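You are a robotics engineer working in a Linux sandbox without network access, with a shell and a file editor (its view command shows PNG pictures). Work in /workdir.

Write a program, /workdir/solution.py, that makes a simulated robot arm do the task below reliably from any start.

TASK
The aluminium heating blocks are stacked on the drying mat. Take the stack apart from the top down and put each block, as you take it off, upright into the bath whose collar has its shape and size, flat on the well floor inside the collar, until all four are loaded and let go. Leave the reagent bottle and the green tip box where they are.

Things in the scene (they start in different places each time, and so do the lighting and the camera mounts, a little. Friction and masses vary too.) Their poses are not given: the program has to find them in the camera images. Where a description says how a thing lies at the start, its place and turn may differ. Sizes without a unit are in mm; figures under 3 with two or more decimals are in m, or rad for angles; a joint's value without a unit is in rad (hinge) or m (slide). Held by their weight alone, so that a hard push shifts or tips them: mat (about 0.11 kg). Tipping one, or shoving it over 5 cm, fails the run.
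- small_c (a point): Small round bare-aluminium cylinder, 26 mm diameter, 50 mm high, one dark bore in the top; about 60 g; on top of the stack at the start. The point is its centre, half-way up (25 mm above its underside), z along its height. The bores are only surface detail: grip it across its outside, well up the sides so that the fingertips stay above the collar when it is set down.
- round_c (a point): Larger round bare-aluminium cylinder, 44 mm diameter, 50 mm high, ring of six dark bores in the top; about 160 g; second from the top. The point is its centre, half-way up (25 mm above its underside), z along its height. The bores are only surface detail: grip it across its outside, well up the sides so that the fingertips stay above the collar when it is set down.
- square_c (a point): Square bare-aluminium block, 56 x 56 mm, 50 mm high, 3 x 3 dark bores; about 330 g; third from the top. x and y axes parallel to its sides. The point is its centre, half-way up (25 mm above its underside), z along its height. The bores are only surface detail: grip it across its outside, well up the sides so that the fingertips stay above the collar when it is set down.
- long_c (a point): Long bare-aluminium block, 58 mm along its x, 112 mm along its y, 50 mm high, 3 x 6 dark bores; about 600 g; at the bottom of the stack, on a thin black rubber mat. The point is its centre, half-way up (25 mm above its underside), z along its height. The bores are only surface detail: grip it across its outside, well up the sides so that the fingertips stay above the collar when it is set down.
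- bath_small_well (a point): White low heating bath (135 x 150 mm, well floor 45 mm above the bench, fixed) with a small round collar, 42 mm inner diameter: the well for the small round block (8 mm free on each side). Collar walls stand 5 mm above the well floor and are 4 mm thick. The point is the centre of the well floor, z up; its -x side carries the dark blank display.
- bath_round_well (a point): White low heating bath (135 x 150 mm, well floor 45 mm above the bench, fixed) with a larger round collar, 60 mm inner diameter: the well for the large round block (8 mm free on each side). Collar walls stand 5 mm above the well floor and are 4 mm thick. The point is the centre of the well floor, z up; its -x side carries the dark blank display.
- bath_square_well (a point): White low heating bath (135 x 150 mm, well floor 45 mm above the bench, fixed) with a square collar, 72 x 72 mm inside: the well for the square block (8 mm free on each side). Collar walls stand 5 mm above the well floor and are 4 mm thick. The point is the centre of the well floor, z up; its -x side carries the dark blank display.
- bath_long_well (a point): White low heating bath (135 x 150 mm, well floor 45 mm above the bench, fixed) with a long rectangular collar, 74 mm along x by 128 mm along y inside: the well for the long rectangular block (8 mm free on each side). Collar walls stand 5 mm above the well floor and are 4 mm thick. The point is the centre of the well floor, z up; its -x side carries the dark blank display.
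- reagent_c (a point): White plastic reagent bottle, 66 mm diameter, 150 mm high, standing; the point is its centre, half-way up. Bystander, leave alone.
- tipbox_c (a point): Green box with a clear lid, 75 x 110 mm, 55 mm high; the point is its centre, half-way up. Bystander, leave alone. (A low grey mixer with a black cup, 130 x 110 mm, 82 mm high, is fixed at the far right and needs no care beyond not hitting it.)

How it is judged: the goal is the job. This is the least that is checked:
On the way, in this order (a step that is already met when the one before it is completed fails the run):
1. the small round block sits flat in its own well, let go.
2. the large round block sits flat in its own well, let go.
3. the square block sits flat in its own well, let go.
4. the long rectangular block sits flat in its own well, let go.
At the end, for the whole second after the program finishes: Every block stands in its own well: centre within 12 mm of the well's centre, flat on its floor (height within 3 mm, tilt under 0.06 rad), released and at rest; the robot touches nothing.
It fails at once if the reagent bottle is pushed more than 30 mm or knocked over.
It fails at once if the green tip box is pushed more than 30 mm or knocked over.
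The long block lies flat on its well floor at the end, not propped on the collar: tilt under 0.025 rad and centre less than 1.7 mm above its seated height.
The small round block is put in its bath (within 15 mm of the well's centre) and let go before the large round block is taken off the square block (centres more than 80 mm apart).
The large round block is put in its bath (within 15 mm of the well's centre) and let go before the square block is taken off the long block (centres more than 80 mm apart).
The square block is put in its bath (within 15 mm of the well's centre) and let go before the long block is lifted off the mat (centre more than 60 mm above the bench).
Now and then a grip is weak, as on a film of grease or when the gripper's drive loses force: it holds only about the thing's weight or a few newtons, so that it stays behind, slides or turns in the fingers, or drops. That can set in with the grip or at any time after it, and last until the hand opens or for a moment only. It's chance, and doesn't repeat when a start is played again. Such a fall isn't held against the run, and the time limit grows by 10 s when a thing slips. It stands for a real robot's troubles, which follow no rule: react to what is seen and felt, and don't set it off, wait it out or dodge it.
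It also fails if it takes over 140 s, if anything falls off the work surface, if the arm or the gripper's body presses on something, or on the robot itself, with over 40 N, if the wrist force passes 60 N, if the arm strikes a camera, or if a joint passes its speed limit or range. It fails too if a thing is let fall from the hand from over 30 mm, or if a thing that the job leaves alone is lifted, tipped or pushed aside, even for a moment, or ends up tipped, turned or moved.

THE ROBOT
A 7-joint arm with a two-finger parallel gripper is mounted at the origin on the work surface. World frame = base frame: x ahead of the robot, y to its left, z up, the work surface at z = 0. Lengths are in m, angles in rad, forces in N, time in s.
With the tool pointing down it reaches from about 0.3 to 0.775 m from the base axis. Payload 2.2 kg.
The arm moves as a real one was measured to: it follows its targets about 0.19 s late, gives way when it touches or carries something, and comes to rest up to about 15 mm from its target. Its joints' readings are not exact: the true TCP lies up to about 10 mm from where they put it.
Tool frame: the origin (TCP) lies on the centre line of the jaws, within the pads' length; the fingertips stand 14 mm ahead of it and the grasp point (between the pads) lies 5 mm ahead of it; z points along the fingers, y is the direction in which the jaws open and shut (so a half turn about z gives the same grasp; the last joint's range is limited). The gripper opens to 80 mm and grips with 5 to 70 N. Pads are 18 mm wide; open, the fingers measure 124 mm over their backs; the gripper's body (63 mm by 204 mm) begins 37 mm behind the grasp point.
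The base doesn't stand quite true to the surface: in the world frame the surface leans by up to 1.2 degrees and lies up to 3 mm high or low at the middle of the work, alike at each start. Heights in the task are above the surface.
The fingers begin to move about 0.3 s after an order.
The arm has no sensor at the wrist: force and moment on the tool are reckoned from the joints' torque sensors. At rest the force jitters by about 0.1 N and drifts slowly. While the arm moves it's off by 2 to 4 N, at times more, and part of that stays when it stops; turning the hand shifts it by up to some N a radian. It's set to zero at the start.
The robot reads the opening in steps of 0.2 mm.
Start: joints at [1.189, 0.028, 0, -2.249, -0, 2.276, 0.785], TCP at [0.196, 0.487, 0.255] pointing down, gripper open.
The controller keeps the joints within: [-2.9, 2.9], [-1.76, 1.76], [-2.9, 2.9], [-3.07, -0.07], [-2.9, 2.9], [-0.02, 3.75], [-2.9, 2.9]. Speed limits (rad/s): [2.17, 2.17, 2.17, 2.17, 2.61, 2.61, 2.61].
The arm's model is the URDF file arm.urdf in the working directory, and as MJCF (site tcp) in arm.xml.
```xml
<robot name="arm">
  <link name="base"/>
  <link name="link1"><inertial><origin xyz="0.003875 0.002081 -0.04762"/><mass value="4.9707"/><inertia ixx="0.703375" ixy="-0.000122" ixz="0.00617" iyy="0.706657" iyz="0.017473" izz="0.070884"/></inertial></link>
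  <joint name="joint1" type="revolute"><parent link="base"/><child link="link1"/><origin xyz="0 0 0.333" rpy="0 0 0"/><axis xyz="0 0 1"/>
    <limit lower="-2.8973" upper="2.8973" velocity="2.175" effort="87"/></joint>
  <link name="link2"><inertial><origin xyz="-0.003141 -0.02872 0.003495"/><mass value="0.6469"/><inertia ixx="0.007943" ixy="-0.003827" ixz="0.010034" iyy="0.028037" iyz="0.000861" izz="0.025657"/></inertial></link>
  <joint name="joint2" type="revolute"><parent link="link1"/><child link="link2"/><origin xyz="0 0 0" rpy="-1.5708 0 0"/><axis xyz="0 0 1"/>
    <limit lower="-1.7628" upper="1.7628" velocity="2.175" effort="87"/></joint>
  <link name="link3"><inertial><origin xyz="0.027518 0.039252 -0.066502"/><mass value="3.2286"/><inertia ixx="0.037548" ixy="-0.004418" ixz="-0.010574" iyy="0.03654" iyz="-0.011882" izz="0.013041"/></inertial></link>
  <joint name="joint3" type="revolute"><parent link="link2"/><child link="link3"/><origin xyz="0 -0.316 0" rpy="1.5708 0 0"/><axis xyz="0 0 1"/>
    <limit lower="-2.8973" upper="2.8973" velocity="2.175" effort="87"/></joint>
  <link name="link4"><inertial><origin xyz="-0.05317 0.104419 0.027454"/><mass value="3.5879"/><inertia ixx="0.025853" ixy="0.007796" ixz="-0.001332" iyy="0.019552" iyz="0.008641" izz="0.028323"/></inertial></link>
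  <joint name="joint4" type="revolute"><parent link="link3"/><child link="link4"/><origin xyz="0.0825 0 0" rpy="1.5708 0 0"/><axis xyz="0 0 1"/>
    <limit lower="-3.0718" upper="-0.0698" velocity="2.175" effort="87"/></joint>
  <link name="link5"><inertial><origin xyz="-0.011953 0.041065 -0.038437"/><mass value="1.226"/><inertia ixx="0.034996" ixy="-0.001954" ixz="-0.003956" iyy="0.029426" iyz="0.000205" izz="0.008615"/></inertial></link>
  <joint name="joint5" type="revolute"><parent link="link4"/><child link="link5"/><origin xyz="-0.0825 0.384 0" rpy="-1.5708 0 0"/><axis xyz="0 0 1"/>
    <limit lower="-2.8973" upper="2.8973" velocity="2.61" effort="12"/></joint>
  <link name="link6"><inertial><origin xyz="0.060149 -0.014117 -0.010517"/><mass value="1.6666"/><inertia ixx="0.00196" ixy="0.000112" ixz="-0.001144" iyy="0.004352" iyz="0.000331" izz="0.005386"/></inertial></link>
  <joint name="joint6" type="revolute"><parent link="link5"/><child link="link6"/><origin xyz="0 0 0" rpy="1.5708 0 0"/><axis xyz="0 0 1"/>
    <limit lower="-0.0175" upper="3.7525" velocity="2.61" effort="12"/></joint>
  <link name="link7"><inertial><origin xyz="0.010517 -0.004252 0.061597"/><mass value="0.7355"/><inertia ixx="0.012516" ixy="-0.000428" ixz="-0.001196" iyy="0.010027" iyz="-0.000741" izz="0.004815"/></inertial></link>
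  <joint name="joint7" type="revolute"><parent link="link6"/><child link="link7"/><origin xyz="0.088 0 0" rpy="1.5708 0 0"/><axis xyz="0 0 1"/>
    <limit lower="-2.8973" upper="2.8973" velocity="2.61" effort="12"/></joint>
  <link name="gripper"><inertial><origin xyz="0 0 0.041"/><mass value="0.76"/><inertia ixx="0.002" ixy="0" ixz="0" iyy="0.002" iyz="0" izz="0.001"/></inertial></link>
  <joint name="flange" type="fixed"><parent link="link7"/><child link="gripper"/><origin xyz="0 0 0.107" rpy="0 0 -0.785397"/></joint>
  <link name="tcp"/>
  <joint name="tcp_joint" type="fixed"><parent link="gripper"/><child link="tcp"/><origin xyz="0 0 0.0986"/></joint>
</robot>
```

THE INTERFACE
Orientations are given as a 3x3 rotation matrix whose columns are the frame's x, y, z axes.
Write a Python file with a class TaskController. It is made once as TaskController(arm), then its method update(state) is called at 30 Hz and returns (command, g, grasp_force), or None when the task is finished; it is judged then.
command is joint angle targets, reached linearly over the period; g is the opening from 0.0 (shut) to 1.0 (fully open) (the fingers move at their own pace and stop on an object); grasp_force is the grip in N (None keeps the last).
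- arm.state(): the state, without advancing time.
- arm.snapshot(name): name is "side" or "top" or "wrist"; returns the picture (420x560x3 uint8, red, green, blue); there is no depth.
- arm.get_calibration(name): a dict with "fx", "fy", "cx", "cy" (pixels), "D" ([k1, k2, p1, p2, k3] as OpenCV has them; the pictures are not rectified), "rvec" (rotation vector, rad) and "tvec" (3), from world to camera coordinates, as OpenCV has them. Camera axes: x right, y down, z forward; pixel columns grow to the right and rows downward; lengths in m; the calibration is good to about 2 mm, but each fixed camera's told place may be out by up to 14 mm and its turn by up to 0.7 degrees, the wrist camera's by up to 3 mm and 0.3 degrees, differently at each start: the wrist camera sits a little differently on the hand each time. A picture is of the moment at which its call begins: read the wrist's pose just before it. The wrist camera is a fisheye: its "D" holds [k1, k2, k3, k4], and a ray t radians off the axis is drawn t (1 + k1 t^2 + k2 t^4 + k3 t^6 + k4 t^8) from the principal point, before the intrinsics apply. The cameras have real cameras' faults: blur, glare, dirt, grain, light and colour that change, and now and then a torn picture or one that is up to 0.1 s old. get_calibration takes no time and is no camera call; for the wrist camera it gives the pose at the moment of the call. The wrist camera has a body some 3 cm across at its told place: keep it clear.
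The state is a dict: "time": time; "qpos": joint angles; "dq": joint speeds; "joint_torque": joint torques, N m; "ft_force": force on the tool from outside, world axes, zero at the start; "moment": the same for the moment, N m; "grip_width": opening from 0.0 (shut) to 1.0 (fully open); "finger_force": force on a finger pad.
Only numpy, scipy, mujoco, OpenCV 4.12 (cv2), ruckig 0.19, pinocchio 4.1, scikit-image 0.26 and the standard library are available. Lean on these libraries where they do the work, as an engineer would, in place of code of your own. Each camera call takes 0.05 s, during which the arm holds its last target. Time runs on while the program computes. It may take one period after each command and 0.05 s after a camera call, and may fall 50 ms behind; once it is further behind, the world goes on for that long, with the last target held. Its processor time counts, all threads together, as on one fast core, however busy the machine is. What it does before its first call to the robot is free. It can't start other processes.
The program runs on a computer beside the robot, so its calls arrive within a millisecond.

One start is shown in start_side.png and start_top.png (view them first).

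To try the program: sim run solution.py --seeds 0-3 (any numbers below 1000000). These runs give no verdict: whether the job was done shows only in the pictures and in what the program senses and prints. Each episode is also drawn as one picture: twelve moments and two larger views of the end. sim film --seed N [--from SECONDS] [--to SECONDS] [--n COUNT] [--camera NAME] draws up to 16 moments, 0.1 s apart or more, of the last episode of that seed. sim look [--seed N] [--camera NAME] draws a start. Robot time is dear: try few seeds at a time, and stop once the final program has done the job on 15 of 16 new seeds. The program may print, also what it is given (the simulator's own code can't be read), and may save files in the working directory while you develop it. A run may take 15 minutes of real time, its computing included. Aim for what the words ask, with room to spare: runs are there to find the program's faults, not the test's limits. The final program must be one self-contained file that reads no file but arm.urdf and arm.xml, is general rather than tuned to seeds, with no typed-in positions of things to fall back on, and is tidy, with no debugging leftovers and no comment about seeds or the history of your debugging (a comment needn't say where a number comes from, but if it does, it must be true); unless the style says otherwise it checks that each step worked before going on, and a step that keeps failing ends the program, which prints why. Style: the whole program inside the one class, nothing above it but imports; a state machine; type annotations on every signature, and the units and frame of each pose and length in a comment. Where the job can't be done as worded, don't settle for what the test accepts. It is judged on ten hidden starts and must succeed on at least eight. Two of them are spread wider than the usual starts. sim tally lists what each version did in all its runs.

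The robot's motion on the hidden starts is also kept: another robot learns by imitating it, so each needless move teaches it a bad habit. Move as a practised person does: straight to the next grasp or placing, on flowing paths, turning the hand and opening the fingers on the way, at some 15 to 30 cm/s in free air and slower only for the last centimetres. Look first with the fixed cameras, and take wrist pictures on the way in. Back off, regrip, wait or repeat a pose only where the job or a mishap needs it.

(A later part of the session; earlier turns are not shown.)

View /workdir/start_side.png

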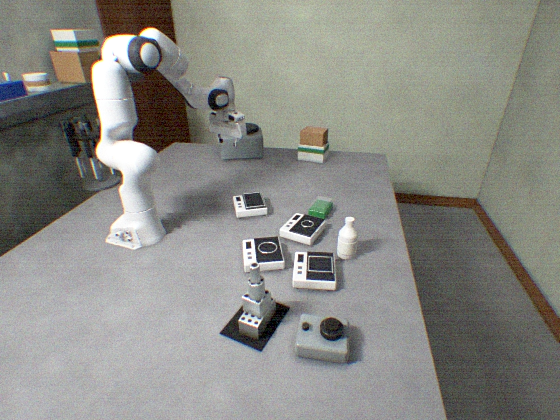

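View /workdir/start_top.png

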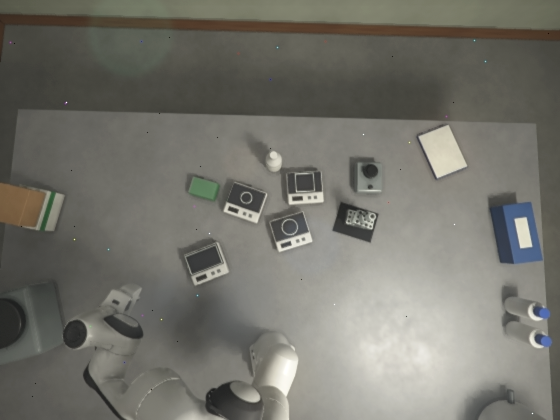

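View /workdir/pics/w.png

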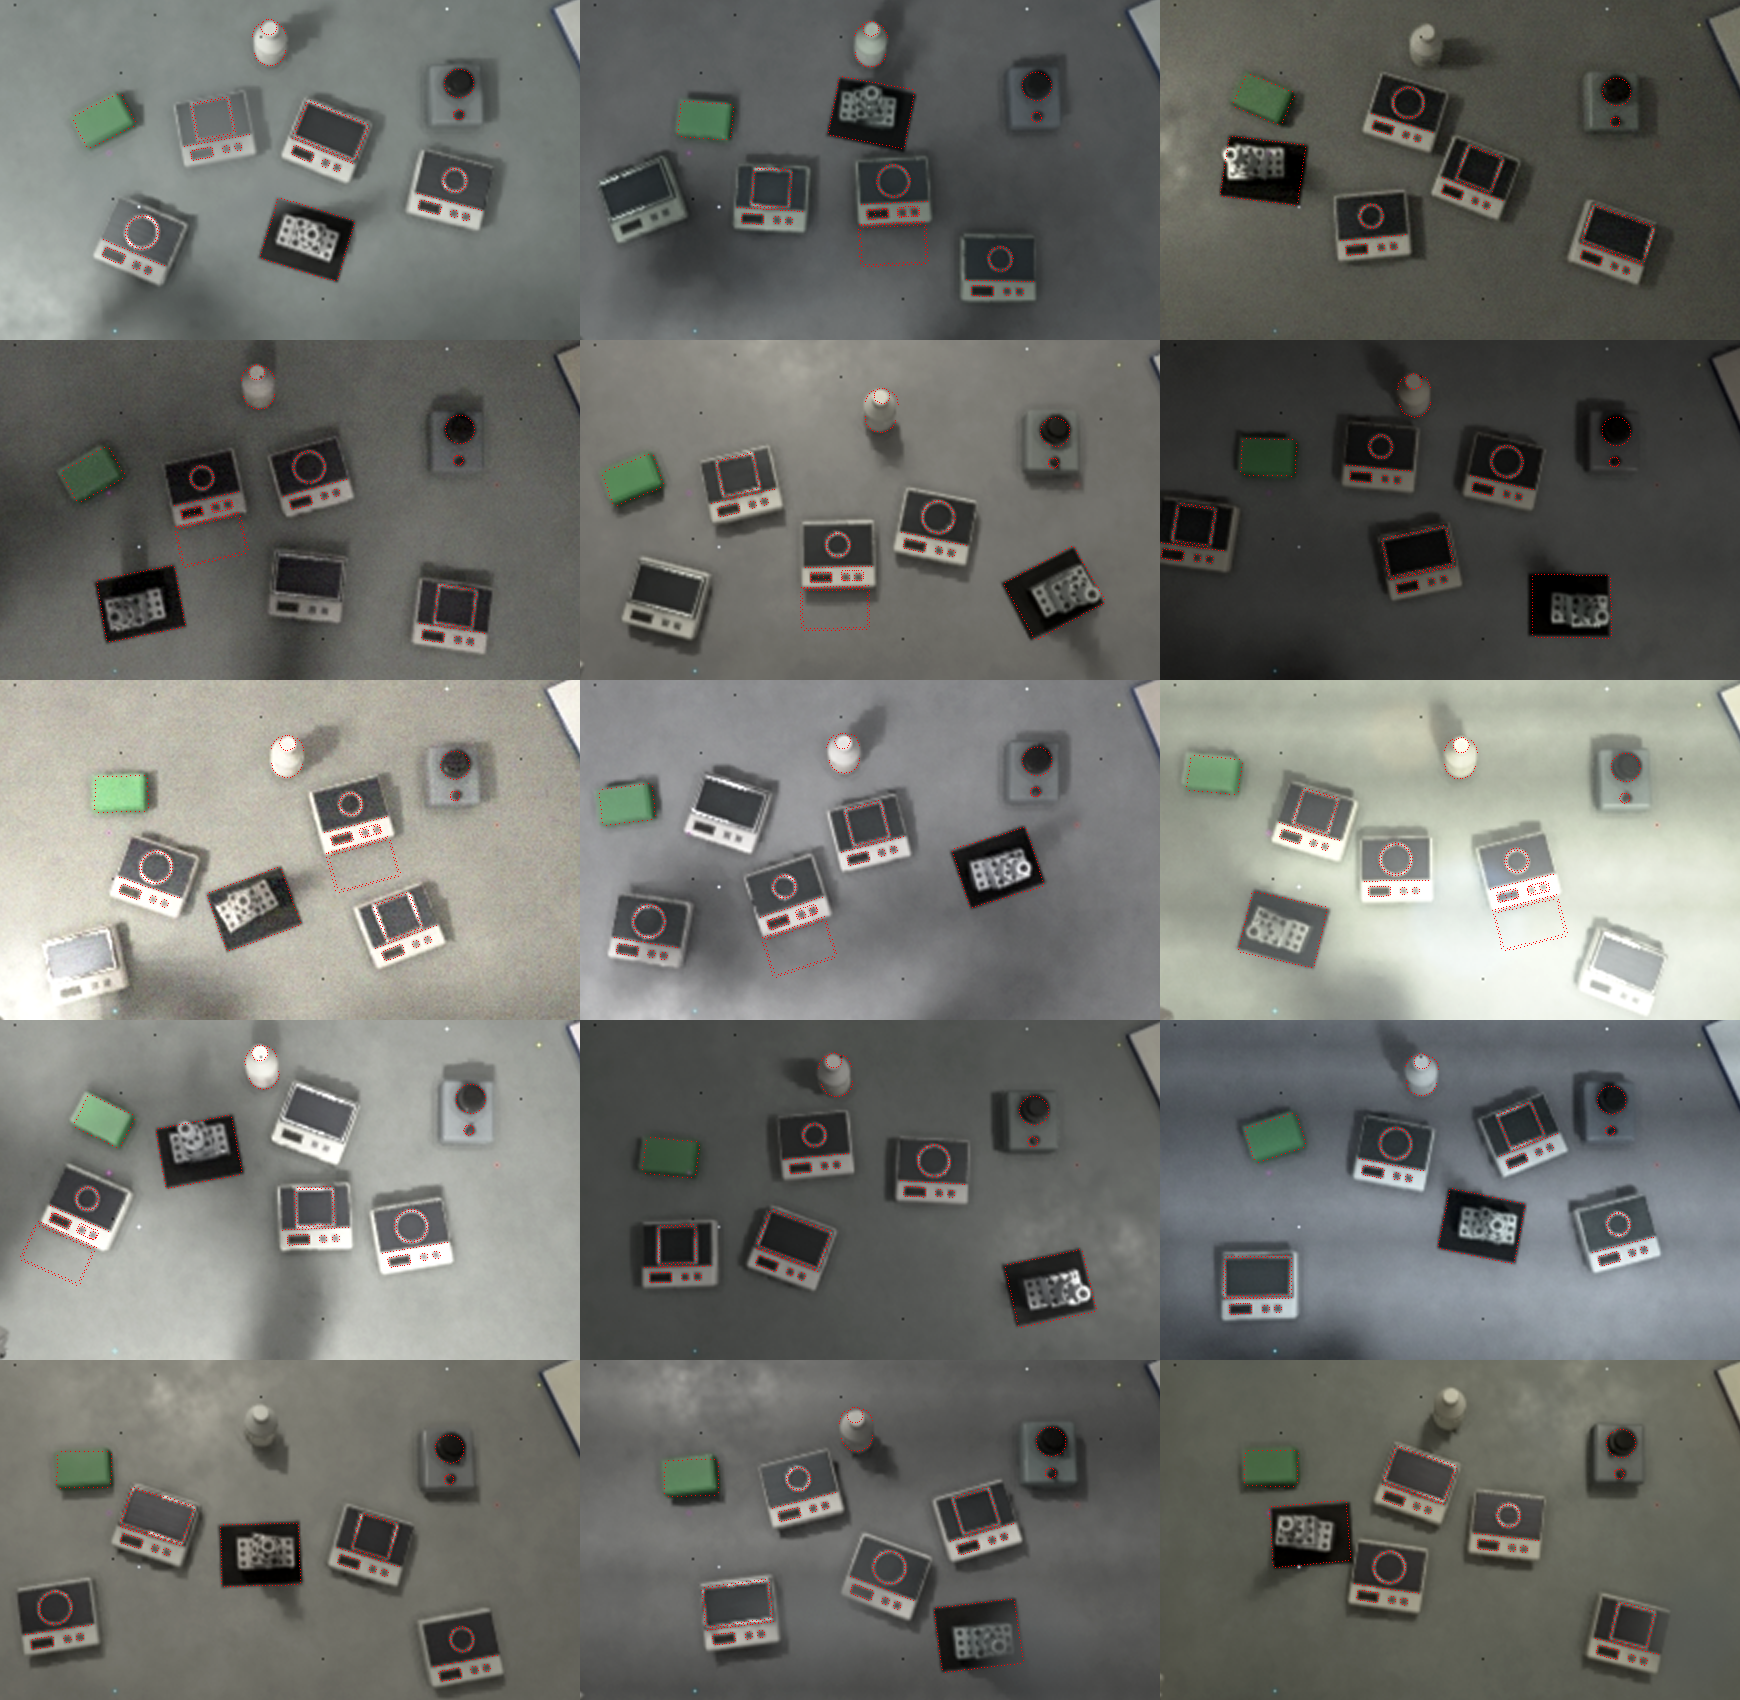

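```bash
cd /workdir; sed -n '1,9p' /tmp/v.py > /tmp/h.py; cat /tmp/h.py - > /tmp/b.py <<'E'
e=pickle.load(open('data/e3.pkl','rb'));sys.path.insert(0,'dev');from explore import TaskController as X;x=X(None)
d=pickle.load(open(f'data/s3.pkl','rb'));v=c._view(d['top']['im'][0],d['top']['cal'],None);sc=c._read_scene(v)
for j,n in [(0,'square'),(1,'round'),(2,'small'),(3,'round'),(3,'long'),(1,'long')]:
    i=e['ims'][j];p,R=x.fk(i['st']['qpos']);H=np.eye(4);H[:3,:3]=R;H[:3,3]=p+.005*R[:,2];w=c._view(i['im'],i['cal'],H)
    (a,g),=c._search(w,c.models['deck'],sc['bath_'+n][:3,3],.035,[c._yaw(sc['bath_'+n])],.002);f=c._fit(w,c.models['bath_'+n],g,(.01,.01,.01,.015,.015,.1))
    for m in (c.models['deck'],c._collar(n)):
        f2=c._fit(w,m,f.pose,(.01,.01,.01,.001,.001,.1));print(j,n,f2.pose[:3,3],f2.share,f2.swell)
    G=c._apply(f.pose,c._grid((-.015,0,0.0),(290,290),.0003));im=c._sample(w.colour,c._project(w,G))[...,::-1].copy()
    eye=c._apply(np.linalg.inv(f.pose),w.eye)
    for q in c.models['bath_'+n][:,:3]:
        r=q-eye;q=q-r*q[2]/r[2];cv2.circle(im,(round((q[0]+.015)/.0003)+290,round(q[1]/.0003)+290),1,(0,0,255),-1)
    T.append(im)
A=np.vstack([np.hstack(T[:3]),np.hstack(T[3:])]);T=[]
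for s in range(24):
    d=pickle.load(open(f'data/s{s}.pkl','rb'));v=c._view(d['side']['im'][0],d['side']['cal'],None);u=c._project(v,np.array([.78,0,.07])).astype(int)
    T.append(cv2.resize(v.colour[u[1]-35:u[1]+35,u[0]-24:u[0]+24,::-1],None,fx=3,fy=3,interpolation=cv2.INTER_CUBIC))
    v=c._view(np.median(d['top']['im'],0).astype('u1'),d['top']['cal'],None);print(s,c._read_scene(v)['bottle'][:2,3],end=';')
B=np.vstack([np.hstack(T[:12]),np.hstack(T[12:])])
cv2.imwrite('pics/w.png',np.vstack([A[:,:B.shape[1]],B]))
E
python /tmp/b.py
```

View /workdir/pics/w.png

```text
0 square [0.3662 0.4319 0.0488] 0.9242424242424242 0.057559442562435226
0 square [0.3666 0.4316 0.0499] 1.0 0.22806214466778094
1 round [0.5031 0.063  0.0449] 0.8636363636363636 -0.13502401461143732
1 round [0.5043 0.0634 0.0462] 1.0 0.11743405448028485
2 small [ 0.5768 -0.1443  0.0453] 0.6818181818181818 0.08059784911701647
2 small [ 0.5774 -0.1438  0.0452] 1.0 0.1246053905202855
3 round [0.5024 0.0573 0.0451] 0.8787878787878788 0.12919211903675878
3 round [0.5022 0.0572 0.0443] 1.0 0.4868891057860904
3 long [0.7123 0.0496 0.0491] 0.8636363636363636 -0.0772557883551567
3 long [0.713  0.0497 0.0513] 0.8942307692307693 0.39523636131859047
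1 long [0.7121 0.0563 0.0497] 0.8636363636363636 -0.1167212017028712
1 long [0.7123 0.0568 0.0514] 0.7019230769230769 0.7001413470771523
0 [ 0.835  -0.0075];1 [ 0.8215 -0.029 ];2 [0.197 0.643];3 [0.204 0.612];4 [0.7585 0.016 ];5 [ 0.807  -0.0195];6 [0.8225 0.0185];7 [ 0.7725 -0.0375];8 [0.8015 0.0185];9 [ 0.779 -0.036];10 [0.7415 0.011 ];11 [ 0.748  -0.0465];12 [0.2095 0.6285];13 [0.2095 0.6335];14 [0.192  0.6325];15 [0.2085 0.627 ];16 [0.7335 0.0025];17 [0.799  0.0045];18 [0.8    0.0455];19 [0.8215 0.0355];20 [ 0.791 -0.007];21 [0.211  0.6375];22 [ 0.767  -0.0025];23 [0.211 0.611];
```

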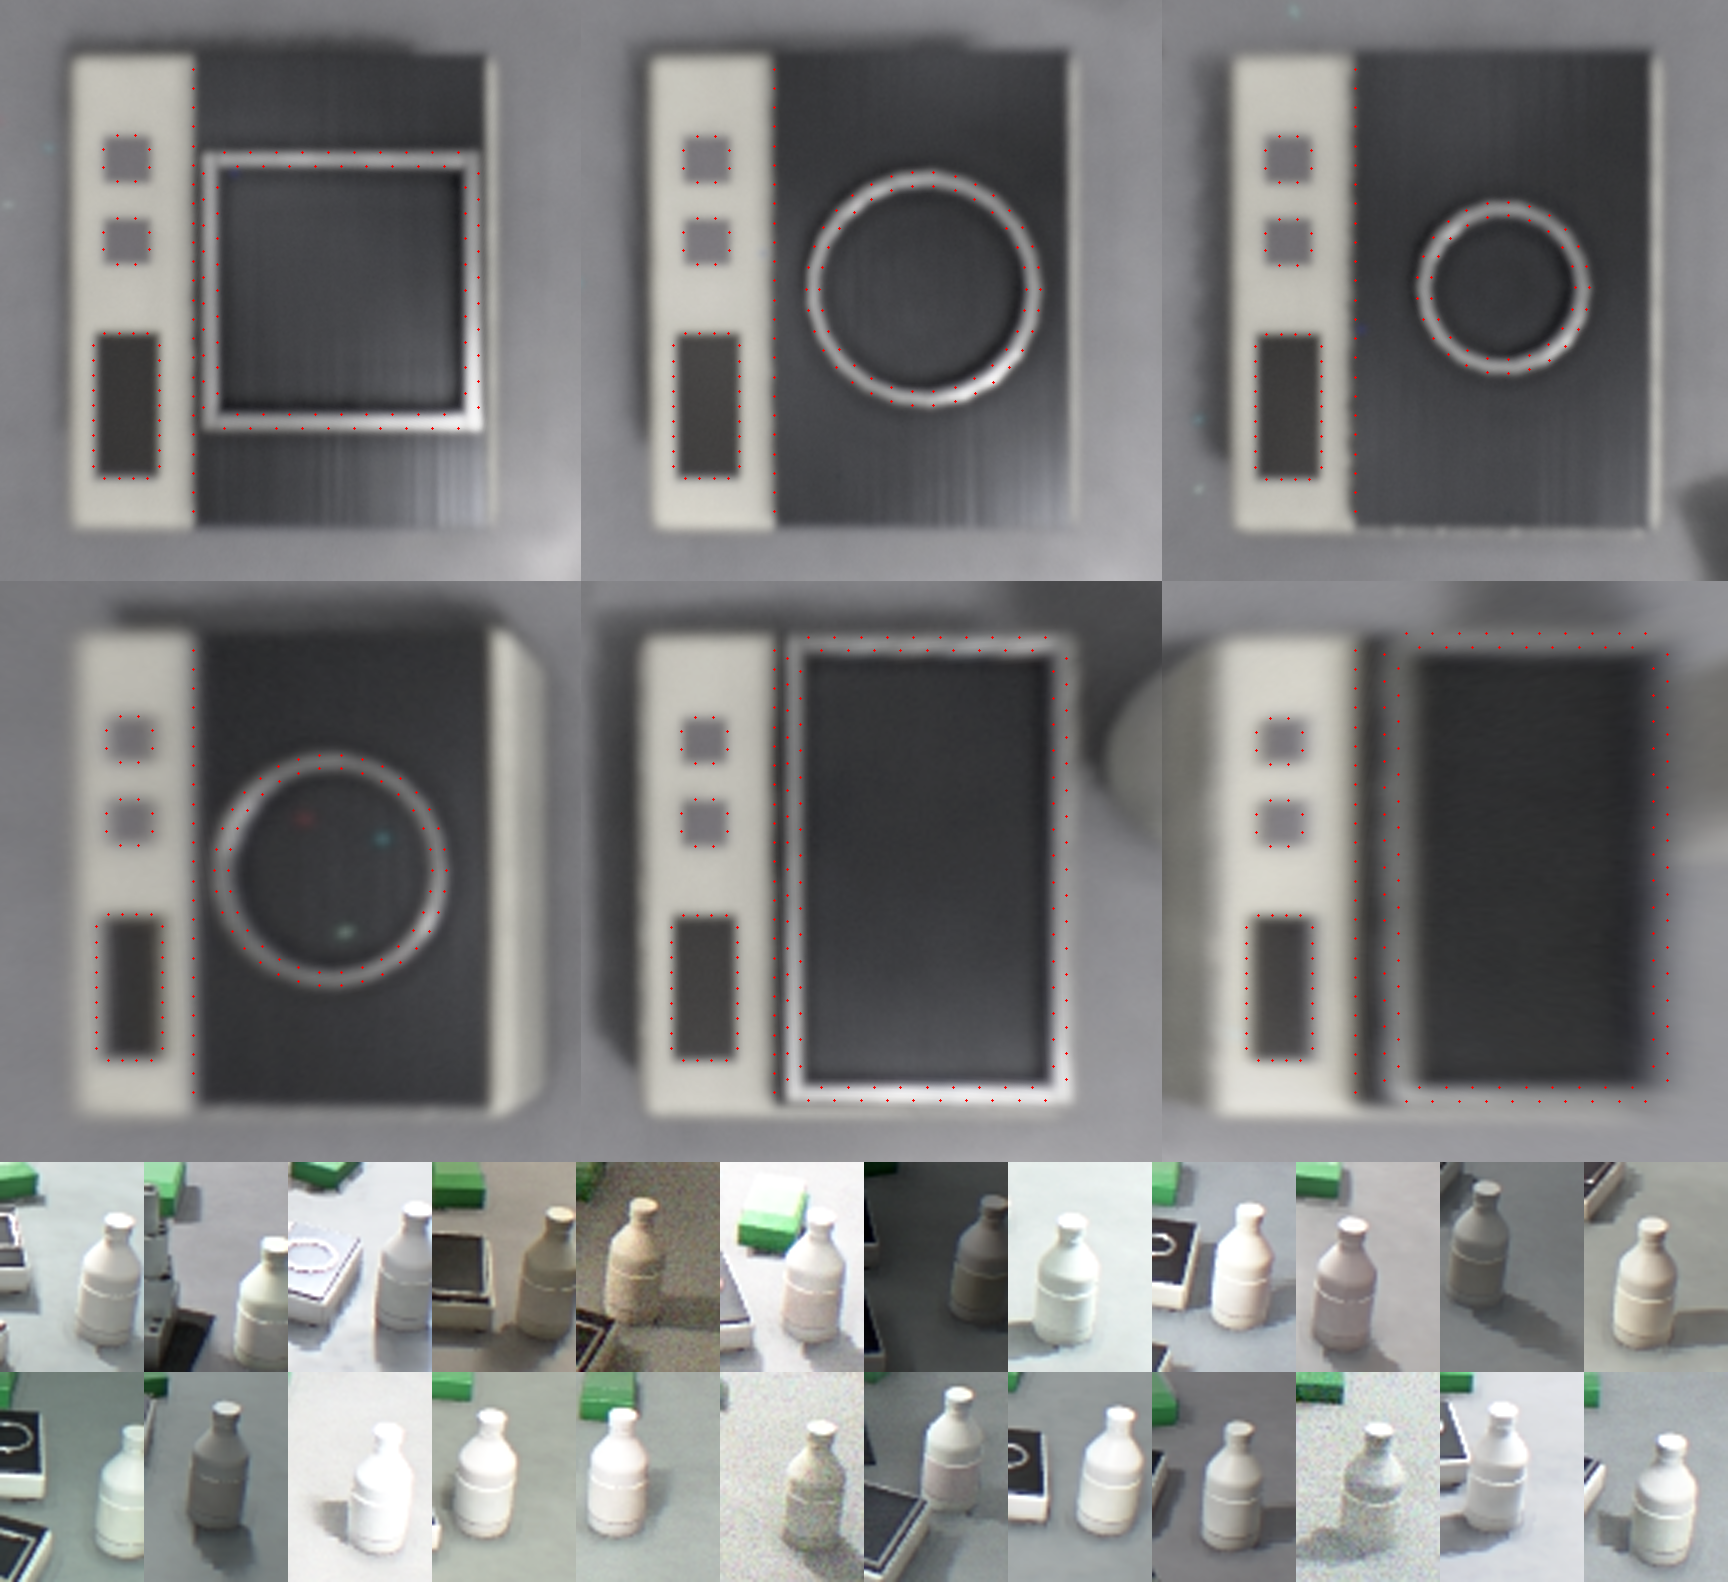

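```bash
cd /workdir; python - <<'E'
s=open('dev/p_vision.py').read()
s=s[:s.index('    def _bottle_model')]
s=s.replace('self._line((-0.044, 0.071, 0), (-0.044, -0.071, 0)','self._line((-0.0445, 0.071, 0), (-0.0445, -0.071, 0)')
open('dev/p_vision.py','w').write(s)
E
cat > dev/p_survey.py <<'E'
    # ------------------------------------------------------------------ the bench from above

    def _search_bench(self, view: SimpleNamespace, model: str, z: float, yaws: ArrayLike, count: int,
                      gap: float) -> list[tuple[float, np.ndarray]]:
        """Matches at height z (m) anywhere ahead of the robot, off the arm and a gap (m) from known things."""
        found = self._search(view, self.models[model], (*self.BENCH_CENTRE, z), self.BENCH_HALF, yaws, 0.005, count)
        self._kinematics(self.now["qpos"])
        arm = self.data.xpos[1:] - view.eye

        def free(point: np.ndarray) -> bool:
            ray = (point - view.eye) / np.linalg.norm(point - view.eye)
            return (np.linalg.norm(np.cross(np.vstack([arm, self.hand[:3, 3] - view.eye]), ray), axis=1).min() > 0.1
                    and all(np.linalg.norm(point[:2] - other[:2, 3]) > gap for other in self.layout.values()))

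        return [(score, pose) for score, pose in found if score > 0.4 and free(pose[:3, 3])]

    def _bath_picture(self, block: str, grid: np.ndarray) -> np.ndarray:
        """How the block's bath looks from afar, on a grid of points (m) in the bath's frame."""
        x, y = grid[..., 0], grid[..., 1]
        half = np.add(self.HALF[block], self.WELL_PLAY + 0.002)
        off_collar = np.hypot(x, y) - half[0] if block in self.CYLINDERS else (np.abs(grid[..., :2]) - half).max(-1)
        picture = np.select(
            [np.abs(off_collar) < 0.0025, np.abs(x) < 0.0445,
             (np.abs(x + 0.065) < 0.010) & (np.abs(y - 0.035) < 0.022),
             (np.abs(x + 0.065) < 0.007) & (np.abs(np.abs(y + 0.0275) - 0.0125) < 0.007)], [1, 0.2, 0.2, 0.5], 1)
        return cv2.GaussianBlur(picture.astype(np.float32), (0, 0), 1.3)

    def _find_baths(self, view: SimpleNamespace) -> None:
        """Enter the four baths in the layout, each under the block that its collar takes."""
        def detail(image: np.ndarray) -> np.ndarray:
            return image - 0.8 * cv2.GaussianBlur(image, (0, 0), 5)

        found = self._search_bench(view, "bath", self.WELL_FLOOR, np.radians(np.arange(0, 360, 12)), 12, 0.0)
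        fits = [self._fit(view, self.models["bath"], pose, self.LEVEL) for _, pose in found]
        poses = [fit.pose for fit in fits if fit]
        if len(poses) < len(self.BLOCKS):
            return
        grid = self._grid((-0.019, 0, 0.002), (33, 37), 0.002)
        patches = [detail(self._sample(view.grey, self._project(view, self._apply(pose, grid)))) for pose in poses]
        pictures = [detail(self._bath_picture(block, grid))[3:-3, 3:-3] for block in self.BLOCKS]
        likeness = np.array([[cv2.matchTemplate(patch, picture, cv2.TM_CCOEFF_NORMED).max() for patch in patches]
                             for picture in pictures])
        self.dbg = likeness  #DBG
        for row, column in zip(*linear_sum_assignment(likeness, maximize=True)):
            if likeness[row, column] > 0.45:
                self.layout["bath_" + self.BLOCKS[row]] = poses[column]

    def _find_mat(self, view: SimpleNamespace) -> None:
        """Enter the mat in the layout: the rectangle of its size that is darkest against its surroundings."""
        def brightness(pose: np.ndarray, scale: float) -> float:
            rim = self._apply(pose, scale * self.models["mat"][None, :, :3])
            return float(np.median(self._sample(view.grey, self._project(view, rim)))) + 1

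        found = self._search_bench(view, "mat", self.MAT_TOP, np.radians(np.arange(-90, 90, 9)), 10, 0.11)
        if found:
            _, pose = max(found, key=lambda match: match[0] - brightness(match[1], 0.8) / brightness(match[1], 1.2))
            fit = self._fit(view, self.models["mat"], pose, self.LEVEL)
            self.layout["mat"] = fit.pose if fit else pose

    def _bottle_model(self, view: SimpleNamespace, cap: np.ndarray) -> np.ndarray:
        """The bottle's cap and outline as seen from above, with the top of its cap at a world point (m)."""
        away = np.r_[cap[:2] - view.eye[:2], 0]
        foot = self._circle((0, 0, -0.145), 0.033, 0, 24)
        shoulder = self._circle((0, 0, -0.055), 0.033, 0, 24)
        facing = foot[:, :3] @ away / (0.033 * np.linalg.norm(away) + 1e-9)
        return np.vstack([self.models["cap"], foot[facing < 0], shoulder[(facing > 0) & (facing < 0.85)]])

    def _find_bystanders(self, view: SimpleNamespace) -> None:
        """Enter the mixer, the tip box and the bottle in the layout."""
        mixers = self._search_bench(view, "mixer", 0.082, np.radians(np.arange(0, 360, 30)), 8, 0.1)
        if mixers:
            self.layout["mixer"] = mixers[0][1]
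        grid = self._grid((*self.BENCH_CENTRE, 0.055), np.ceil(np.divide(self.BENCH_HALF, 0.005)), 0.005)
        colour = cv2.blur(self._sample(view.colour, self._project(view, grid)), (3, 3)) + 5.0
        red, green, blue = cv2.split(colour / np.median(colour, axis=(0, 1)))
        count, labels, stats, _ = cv2.connectedComponentsWithStats(np.uint8(green > 1.15 * np.maximum(red, blue)))
        if count > 1:
            patch = grid[labels == 1 + stats[1:, cv2.CC_STAT_AREA].argmax()]
            centre, sides, degrees = cv2.minAreaRect(patch[:, :2].astype(np.float32))
            self.layout["tipbox"] = self._pose((*centre, 0.055), np.radians(degrees + 90 * (sides[0] > sides[1])))
        caps = [pose for _, pose in self._search_bench(view, "cap", 0.150, [0.0], 80, 0.075)][:20]
        if caps:
            shifts = self._grid((0, 0, 0), (3, 3), 0.0015).reshape(-1, 3)
            scores = np.array([self._match(view, self._bottle_model(view, cap[:3, 3]), cap, shifts) for cap in caps])
            cap, shift = np.unravel_index(scores.argmax(), scores.shape)
            self.dbg2 = np.sort(scores.max(1))[::-1][:3].round(2), cap  #DBG
            self.layout["bottle"] = self._pose(caps[cap][:3, 3] + shifts[shift])

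E
cat > dev/p_motion.py <<'E'
    # ------------------------------------------------------------------ motion

    @staticmethod
    def _hand_pose(station: np.ndarray) -> np.ndarray:
        """The hand's pose for a station."""
        pose = np.eye(4)
        pose[:3, :3] = Rotation.from_euler("xyz", (np.pi, station[4], station[3])).as_matrix()
        pose[:3, 3] = station[:3]
        return pose

    @staticmethod
    def _station(hand: np.ndarray) -> np.ndarray:
        """The station nearest to a pose of the hand."""
        return np.r_[hand[:3, 3], np.arctan2(hand[0, 1], -hand[1, 1]), np.arctan2(-hand[2, 0], -hand[2, 2])]

    def _kinematics(self, joints: np.ndarray) -> tuple[np.ndarray, np.ndarray]:
        """World pose of the hand at joint angles (rad), and its 6 x 7 Jacobian in world axes."""
        self.data.qpos[:] = joints
        mujoco.mj_kinematics(self.model, self.data)
        mujoco.mj_comPos(self.model, self.data)
        site = self.data.site("tcp")
        pose, jacobian = np.eye(4), np.zeros((6, 7))
        pose[:3, :3] = site.xmat.reshape(3, 3)
        pose[:3, 3] = site.xpos + self.GRASP_POINT * pose[:3, 2]
        mujoco.mj_jac(self.model, self.data, jacobian[:3], jacobian[3:], pose[:3, 3].copy(),
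                      self.model.site_bodyid[site.id])
        return pose, jacobian

    def _solve(self, goal: np.ndarray, joints: np.ndarray) -> np.ndarray:
        """Joint angles (rad) near the given ones for a world pose of the hand, elbow and forearm kept unrolled."""
        posture = 0.01 * np.eye(7)[[2, 4]]
        for _ in range(3):
            pose, jacobian = self._kinematics(joints)
            turn = Rotation.from_matrix(goal[:3, :3] @ pose[:3, :3].T).as_rotvec()
            rows = np.vstack([jacobian, posture])
            miss = np.r_[goal[:3, 3] - pose[:3, 3], turn, -0.05 * posture @ joints]
            joints = joints + np.linalg.solve(rows.T @ rows + 1e-4 * np.eye(7), rows.T @ miss)
        return np.clip(joints, self.model.jnt_range[:, 0] + 0.08, self.model.jnt_range[:, 1] - 0.08)

    @staticmethod
    def _blend(history: deque, times: np.ndarray, weights: np.ndarray) -> np.ndarray:
        """Weighted mean over times (s) of a history whose rows are a time followed by values."""
        table = np.array(history)
        return np.array([np.interp(times, table[:, 0], column) for column in table.T[1:]]) @ weights / weights.sum()

    def _halt(self, station: np.ndarray) -> None:
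        """Drop the route and stay at a station."""
        self.route = []
        self.lead = station.copy()
        self.leads = deque([np.r_[self.now["time"], station]], maxlen=24)

    def _advance(self, elapsed: float) -> np.ndarray:
        """Run the lead along the route for a time (s); return the smoothed station that trails it."""
        while self.route and elapsed > 0:
            station, speed = self.route[0]
            span = station - self.lead
            needed = max(np.linalg.norm(span[:3]) / speed, np.abs(span[3:] / self.TURN_SPEED).max(), 1e-9)
            self.lead = self.lead + span * min(1.0, elapsed / needed)
            if needed <= elapsed:
                self.route.pop(0)
            elapsed -= needed
            self.moved_at = self.now["time"]
        self.leads.append(np.r_[self.now["time"], self.lead])
        return self._blend(self.leads, self.now["time"] - np.linspace(0, self.SMOOTHING, 21), np.hanning(21))

    def _servo(self) -> np.ndarray:
        """Joint targets (rad) that follow the route and make up for friction, load and what error remains."""
        time = self.now["time"]
        elapsed = float(np.clip(time + self.PERIOD - self.wanted[-1][0], self.PERIOD, 0.1))
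        before = self.wanted[-1][1:]
        step = self._solve(self._hand_pose(self._advance(elapsed)), before) - before
        step /= max(1.0, np.abs(step).max() / (self.JOINT_SPEED * elapsed))
        self.wanted.extend([np.r_[time, before], np.r_[time + self.PERIOD, before + step]])
        lags = np.linspace(0, 0.4, 17)  # s; the arm's response is a dead time and a lag
        error = self._blend(self.wanted, time - 0.07 - lags, lags * np.exp(-lags / 0.06)) - self.now["qpos"]
        jacobian = self.jacobian
        if self.yielding:
            error -= np.linalg.pinv(jacobian)[:, 2] * (jacobian[2] @ error)
        self.trim = np.clip(self.trim + self.GAINS[0] * elapsed * error, -0.05, 0.05)
        drive = np.tanh(step / elapsed / self.GAINS[1] + error / self.GAINS[2])
        self.drive += (drive - self.drive) * min(1.0, elapsed / self.GAINS[4])
        self.lift += float(np.clip(self.load - self.lift, -20 * elapsed, 20 * elapsed))
        torque = self.GAINS[3] * self.FRICTION * self.drive + jacobian[2] * self.lift
        stiffness = np.diag(self.JOINT_STIFFNESS) + jacobian.T * self.HAND_STIFFNESS @ jacobian
        self.err = jacobian @ error  #DBG
        targets = before + step + self.trim + np.linalg.solve(stiffness, torque)
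        return np.clip(targets, self.model.jnt_range[:, 0] + 0.04, self.model.jnt_range[:, 1] - 0.04)

E
cat > /tmp/m.py <<'E'
import sys;sys.path.insert(0,'dev');from armsim import Sim;from plot import plot;from collections import deque
exec(open('dev/p_imports.py').read()+'''
class V:
    GRASP_POINT=.005;TURN_SPEED=np.array([1.1,.6]);SMOOTHING=.5;PERIOD=1/30;JOINT_SPEED=1.8
    FRICTION=np.array([.97,.8,.72,.47,.5,.6,.35]);JOINT_STIFFNESS=np.array([40,30,50,25,35,25,10.]);HAND_STIFFNESS=np.array([400,400,400,15,15,15.])
'''+open('dev/p_motion.py').read())
np.set_printoptions(precision=2,suppress=True,linewidth=170)
def run(G,fs,pl=False):
    rng=np.random.default_rng(0);x=np.load('data/armx.npy');x[6:13]*=fs
    q=np.array([1.189,.028,0,-2.249,0,2.276,.785]);s=Sim(x,q);c=V();c.GAINS=G;c.now=dict(time=0,qpos=q);c._halt(c._station(c._kinematics(q)[0]));c.wanted=deque([np.r_[0,q]],maxlen=40);c.trim=np.zeros(7);c.drive=np.zeros(7);c.load=c.lift=0;c.yielding=False;E=[];L=[];n=0;cmd=q
    for k in range(8):
        g=np.r_[rng.uniform(.35,.65),rng.uniform(-.35,.35),rng.uniform(.05,.15),1.57+rng.uniform(-.4,.4),0];up=np.array([0,0,.06,0,0])
        c.route=[(c.lead+up,.15),(g+up,.28),(g,.09)];c.moved_at=s.d.time;e=[]
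        while s.d.time<c.moved_at+1.2:
            n+=1
            if n%5==0 and 0<len(c.route)<3:s.step(cmd,.05)
            c.now=dict(time=s.d.time,qpos=s.d.qpos.copy());H,c.jacobian=c._kinematics(s.d.qpos);cmd=c._servo();s.step(cmd);e.append(c.err*1e3);L.append(np.r_[s.d.time,e[-1],1e3*(cmd-c.wanted[-1][1:])])
        E.append([[np.linalg.norm(e[i][:2]),abs(e[i][2]),np.linalg.norm(e[i][3:])] for i in(-30,-15,-1)])
    L=np.array(L)
    if pl:plot(L[:,0],[('e',L[:,1:4]),('r',L[:,4:7]),('off',L[:,7:])],'pics/p.png')
    return np.sqrt((np.array(E)**2).mean(0)).ravel()
for G in [(0,1,1,0,.05),(2,1,1,0,.05),(4,1,1,0,.05),(0,.02,.004,1,.07),(1,.02,.004,.9,.07),(2,.02,.004,.9,.07),(2,.02,.008,.9,.07),(1,.01,.008,.9,.07),(1,.01,.004,.9,.04),(2,.01,1,.9,.07)]:
    print(G,*[run(G,f) for f in(.7,1,1.4)])
E
python /tmp/m.py
```

```text
Traceback (most recent call last):
  File "/tmp/m.py", line 23, in <module>
    print(G,*[run(G,f) for f in(.7,1,1.4)])
              ~~~^^^^^
  File "/tmp/m.py", line 10, in run
    q=np.array([1.189,.028,0,-2.249,0,2.276,.785]);s=Sim(x,q);c=V();c.GAINS=G;c.now=dict(time=0,qpos=q);c._halt(c._station(c._kinematics(q)[0]));c.wanted=deque([np.r_[0,q]],maxlen=40);c.trim=np.zeros(7);c.drive=np.zeros(7);c.load=c.lift=0;c.yielding=False;E=[];L=[];n=0;cmd=q
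                                                                                                                           ~~~~~~~~~~~~~^^^
  File "<string>", line 33, in _kinematics
AttributeError: 'V' object has no attribute 'data'
```

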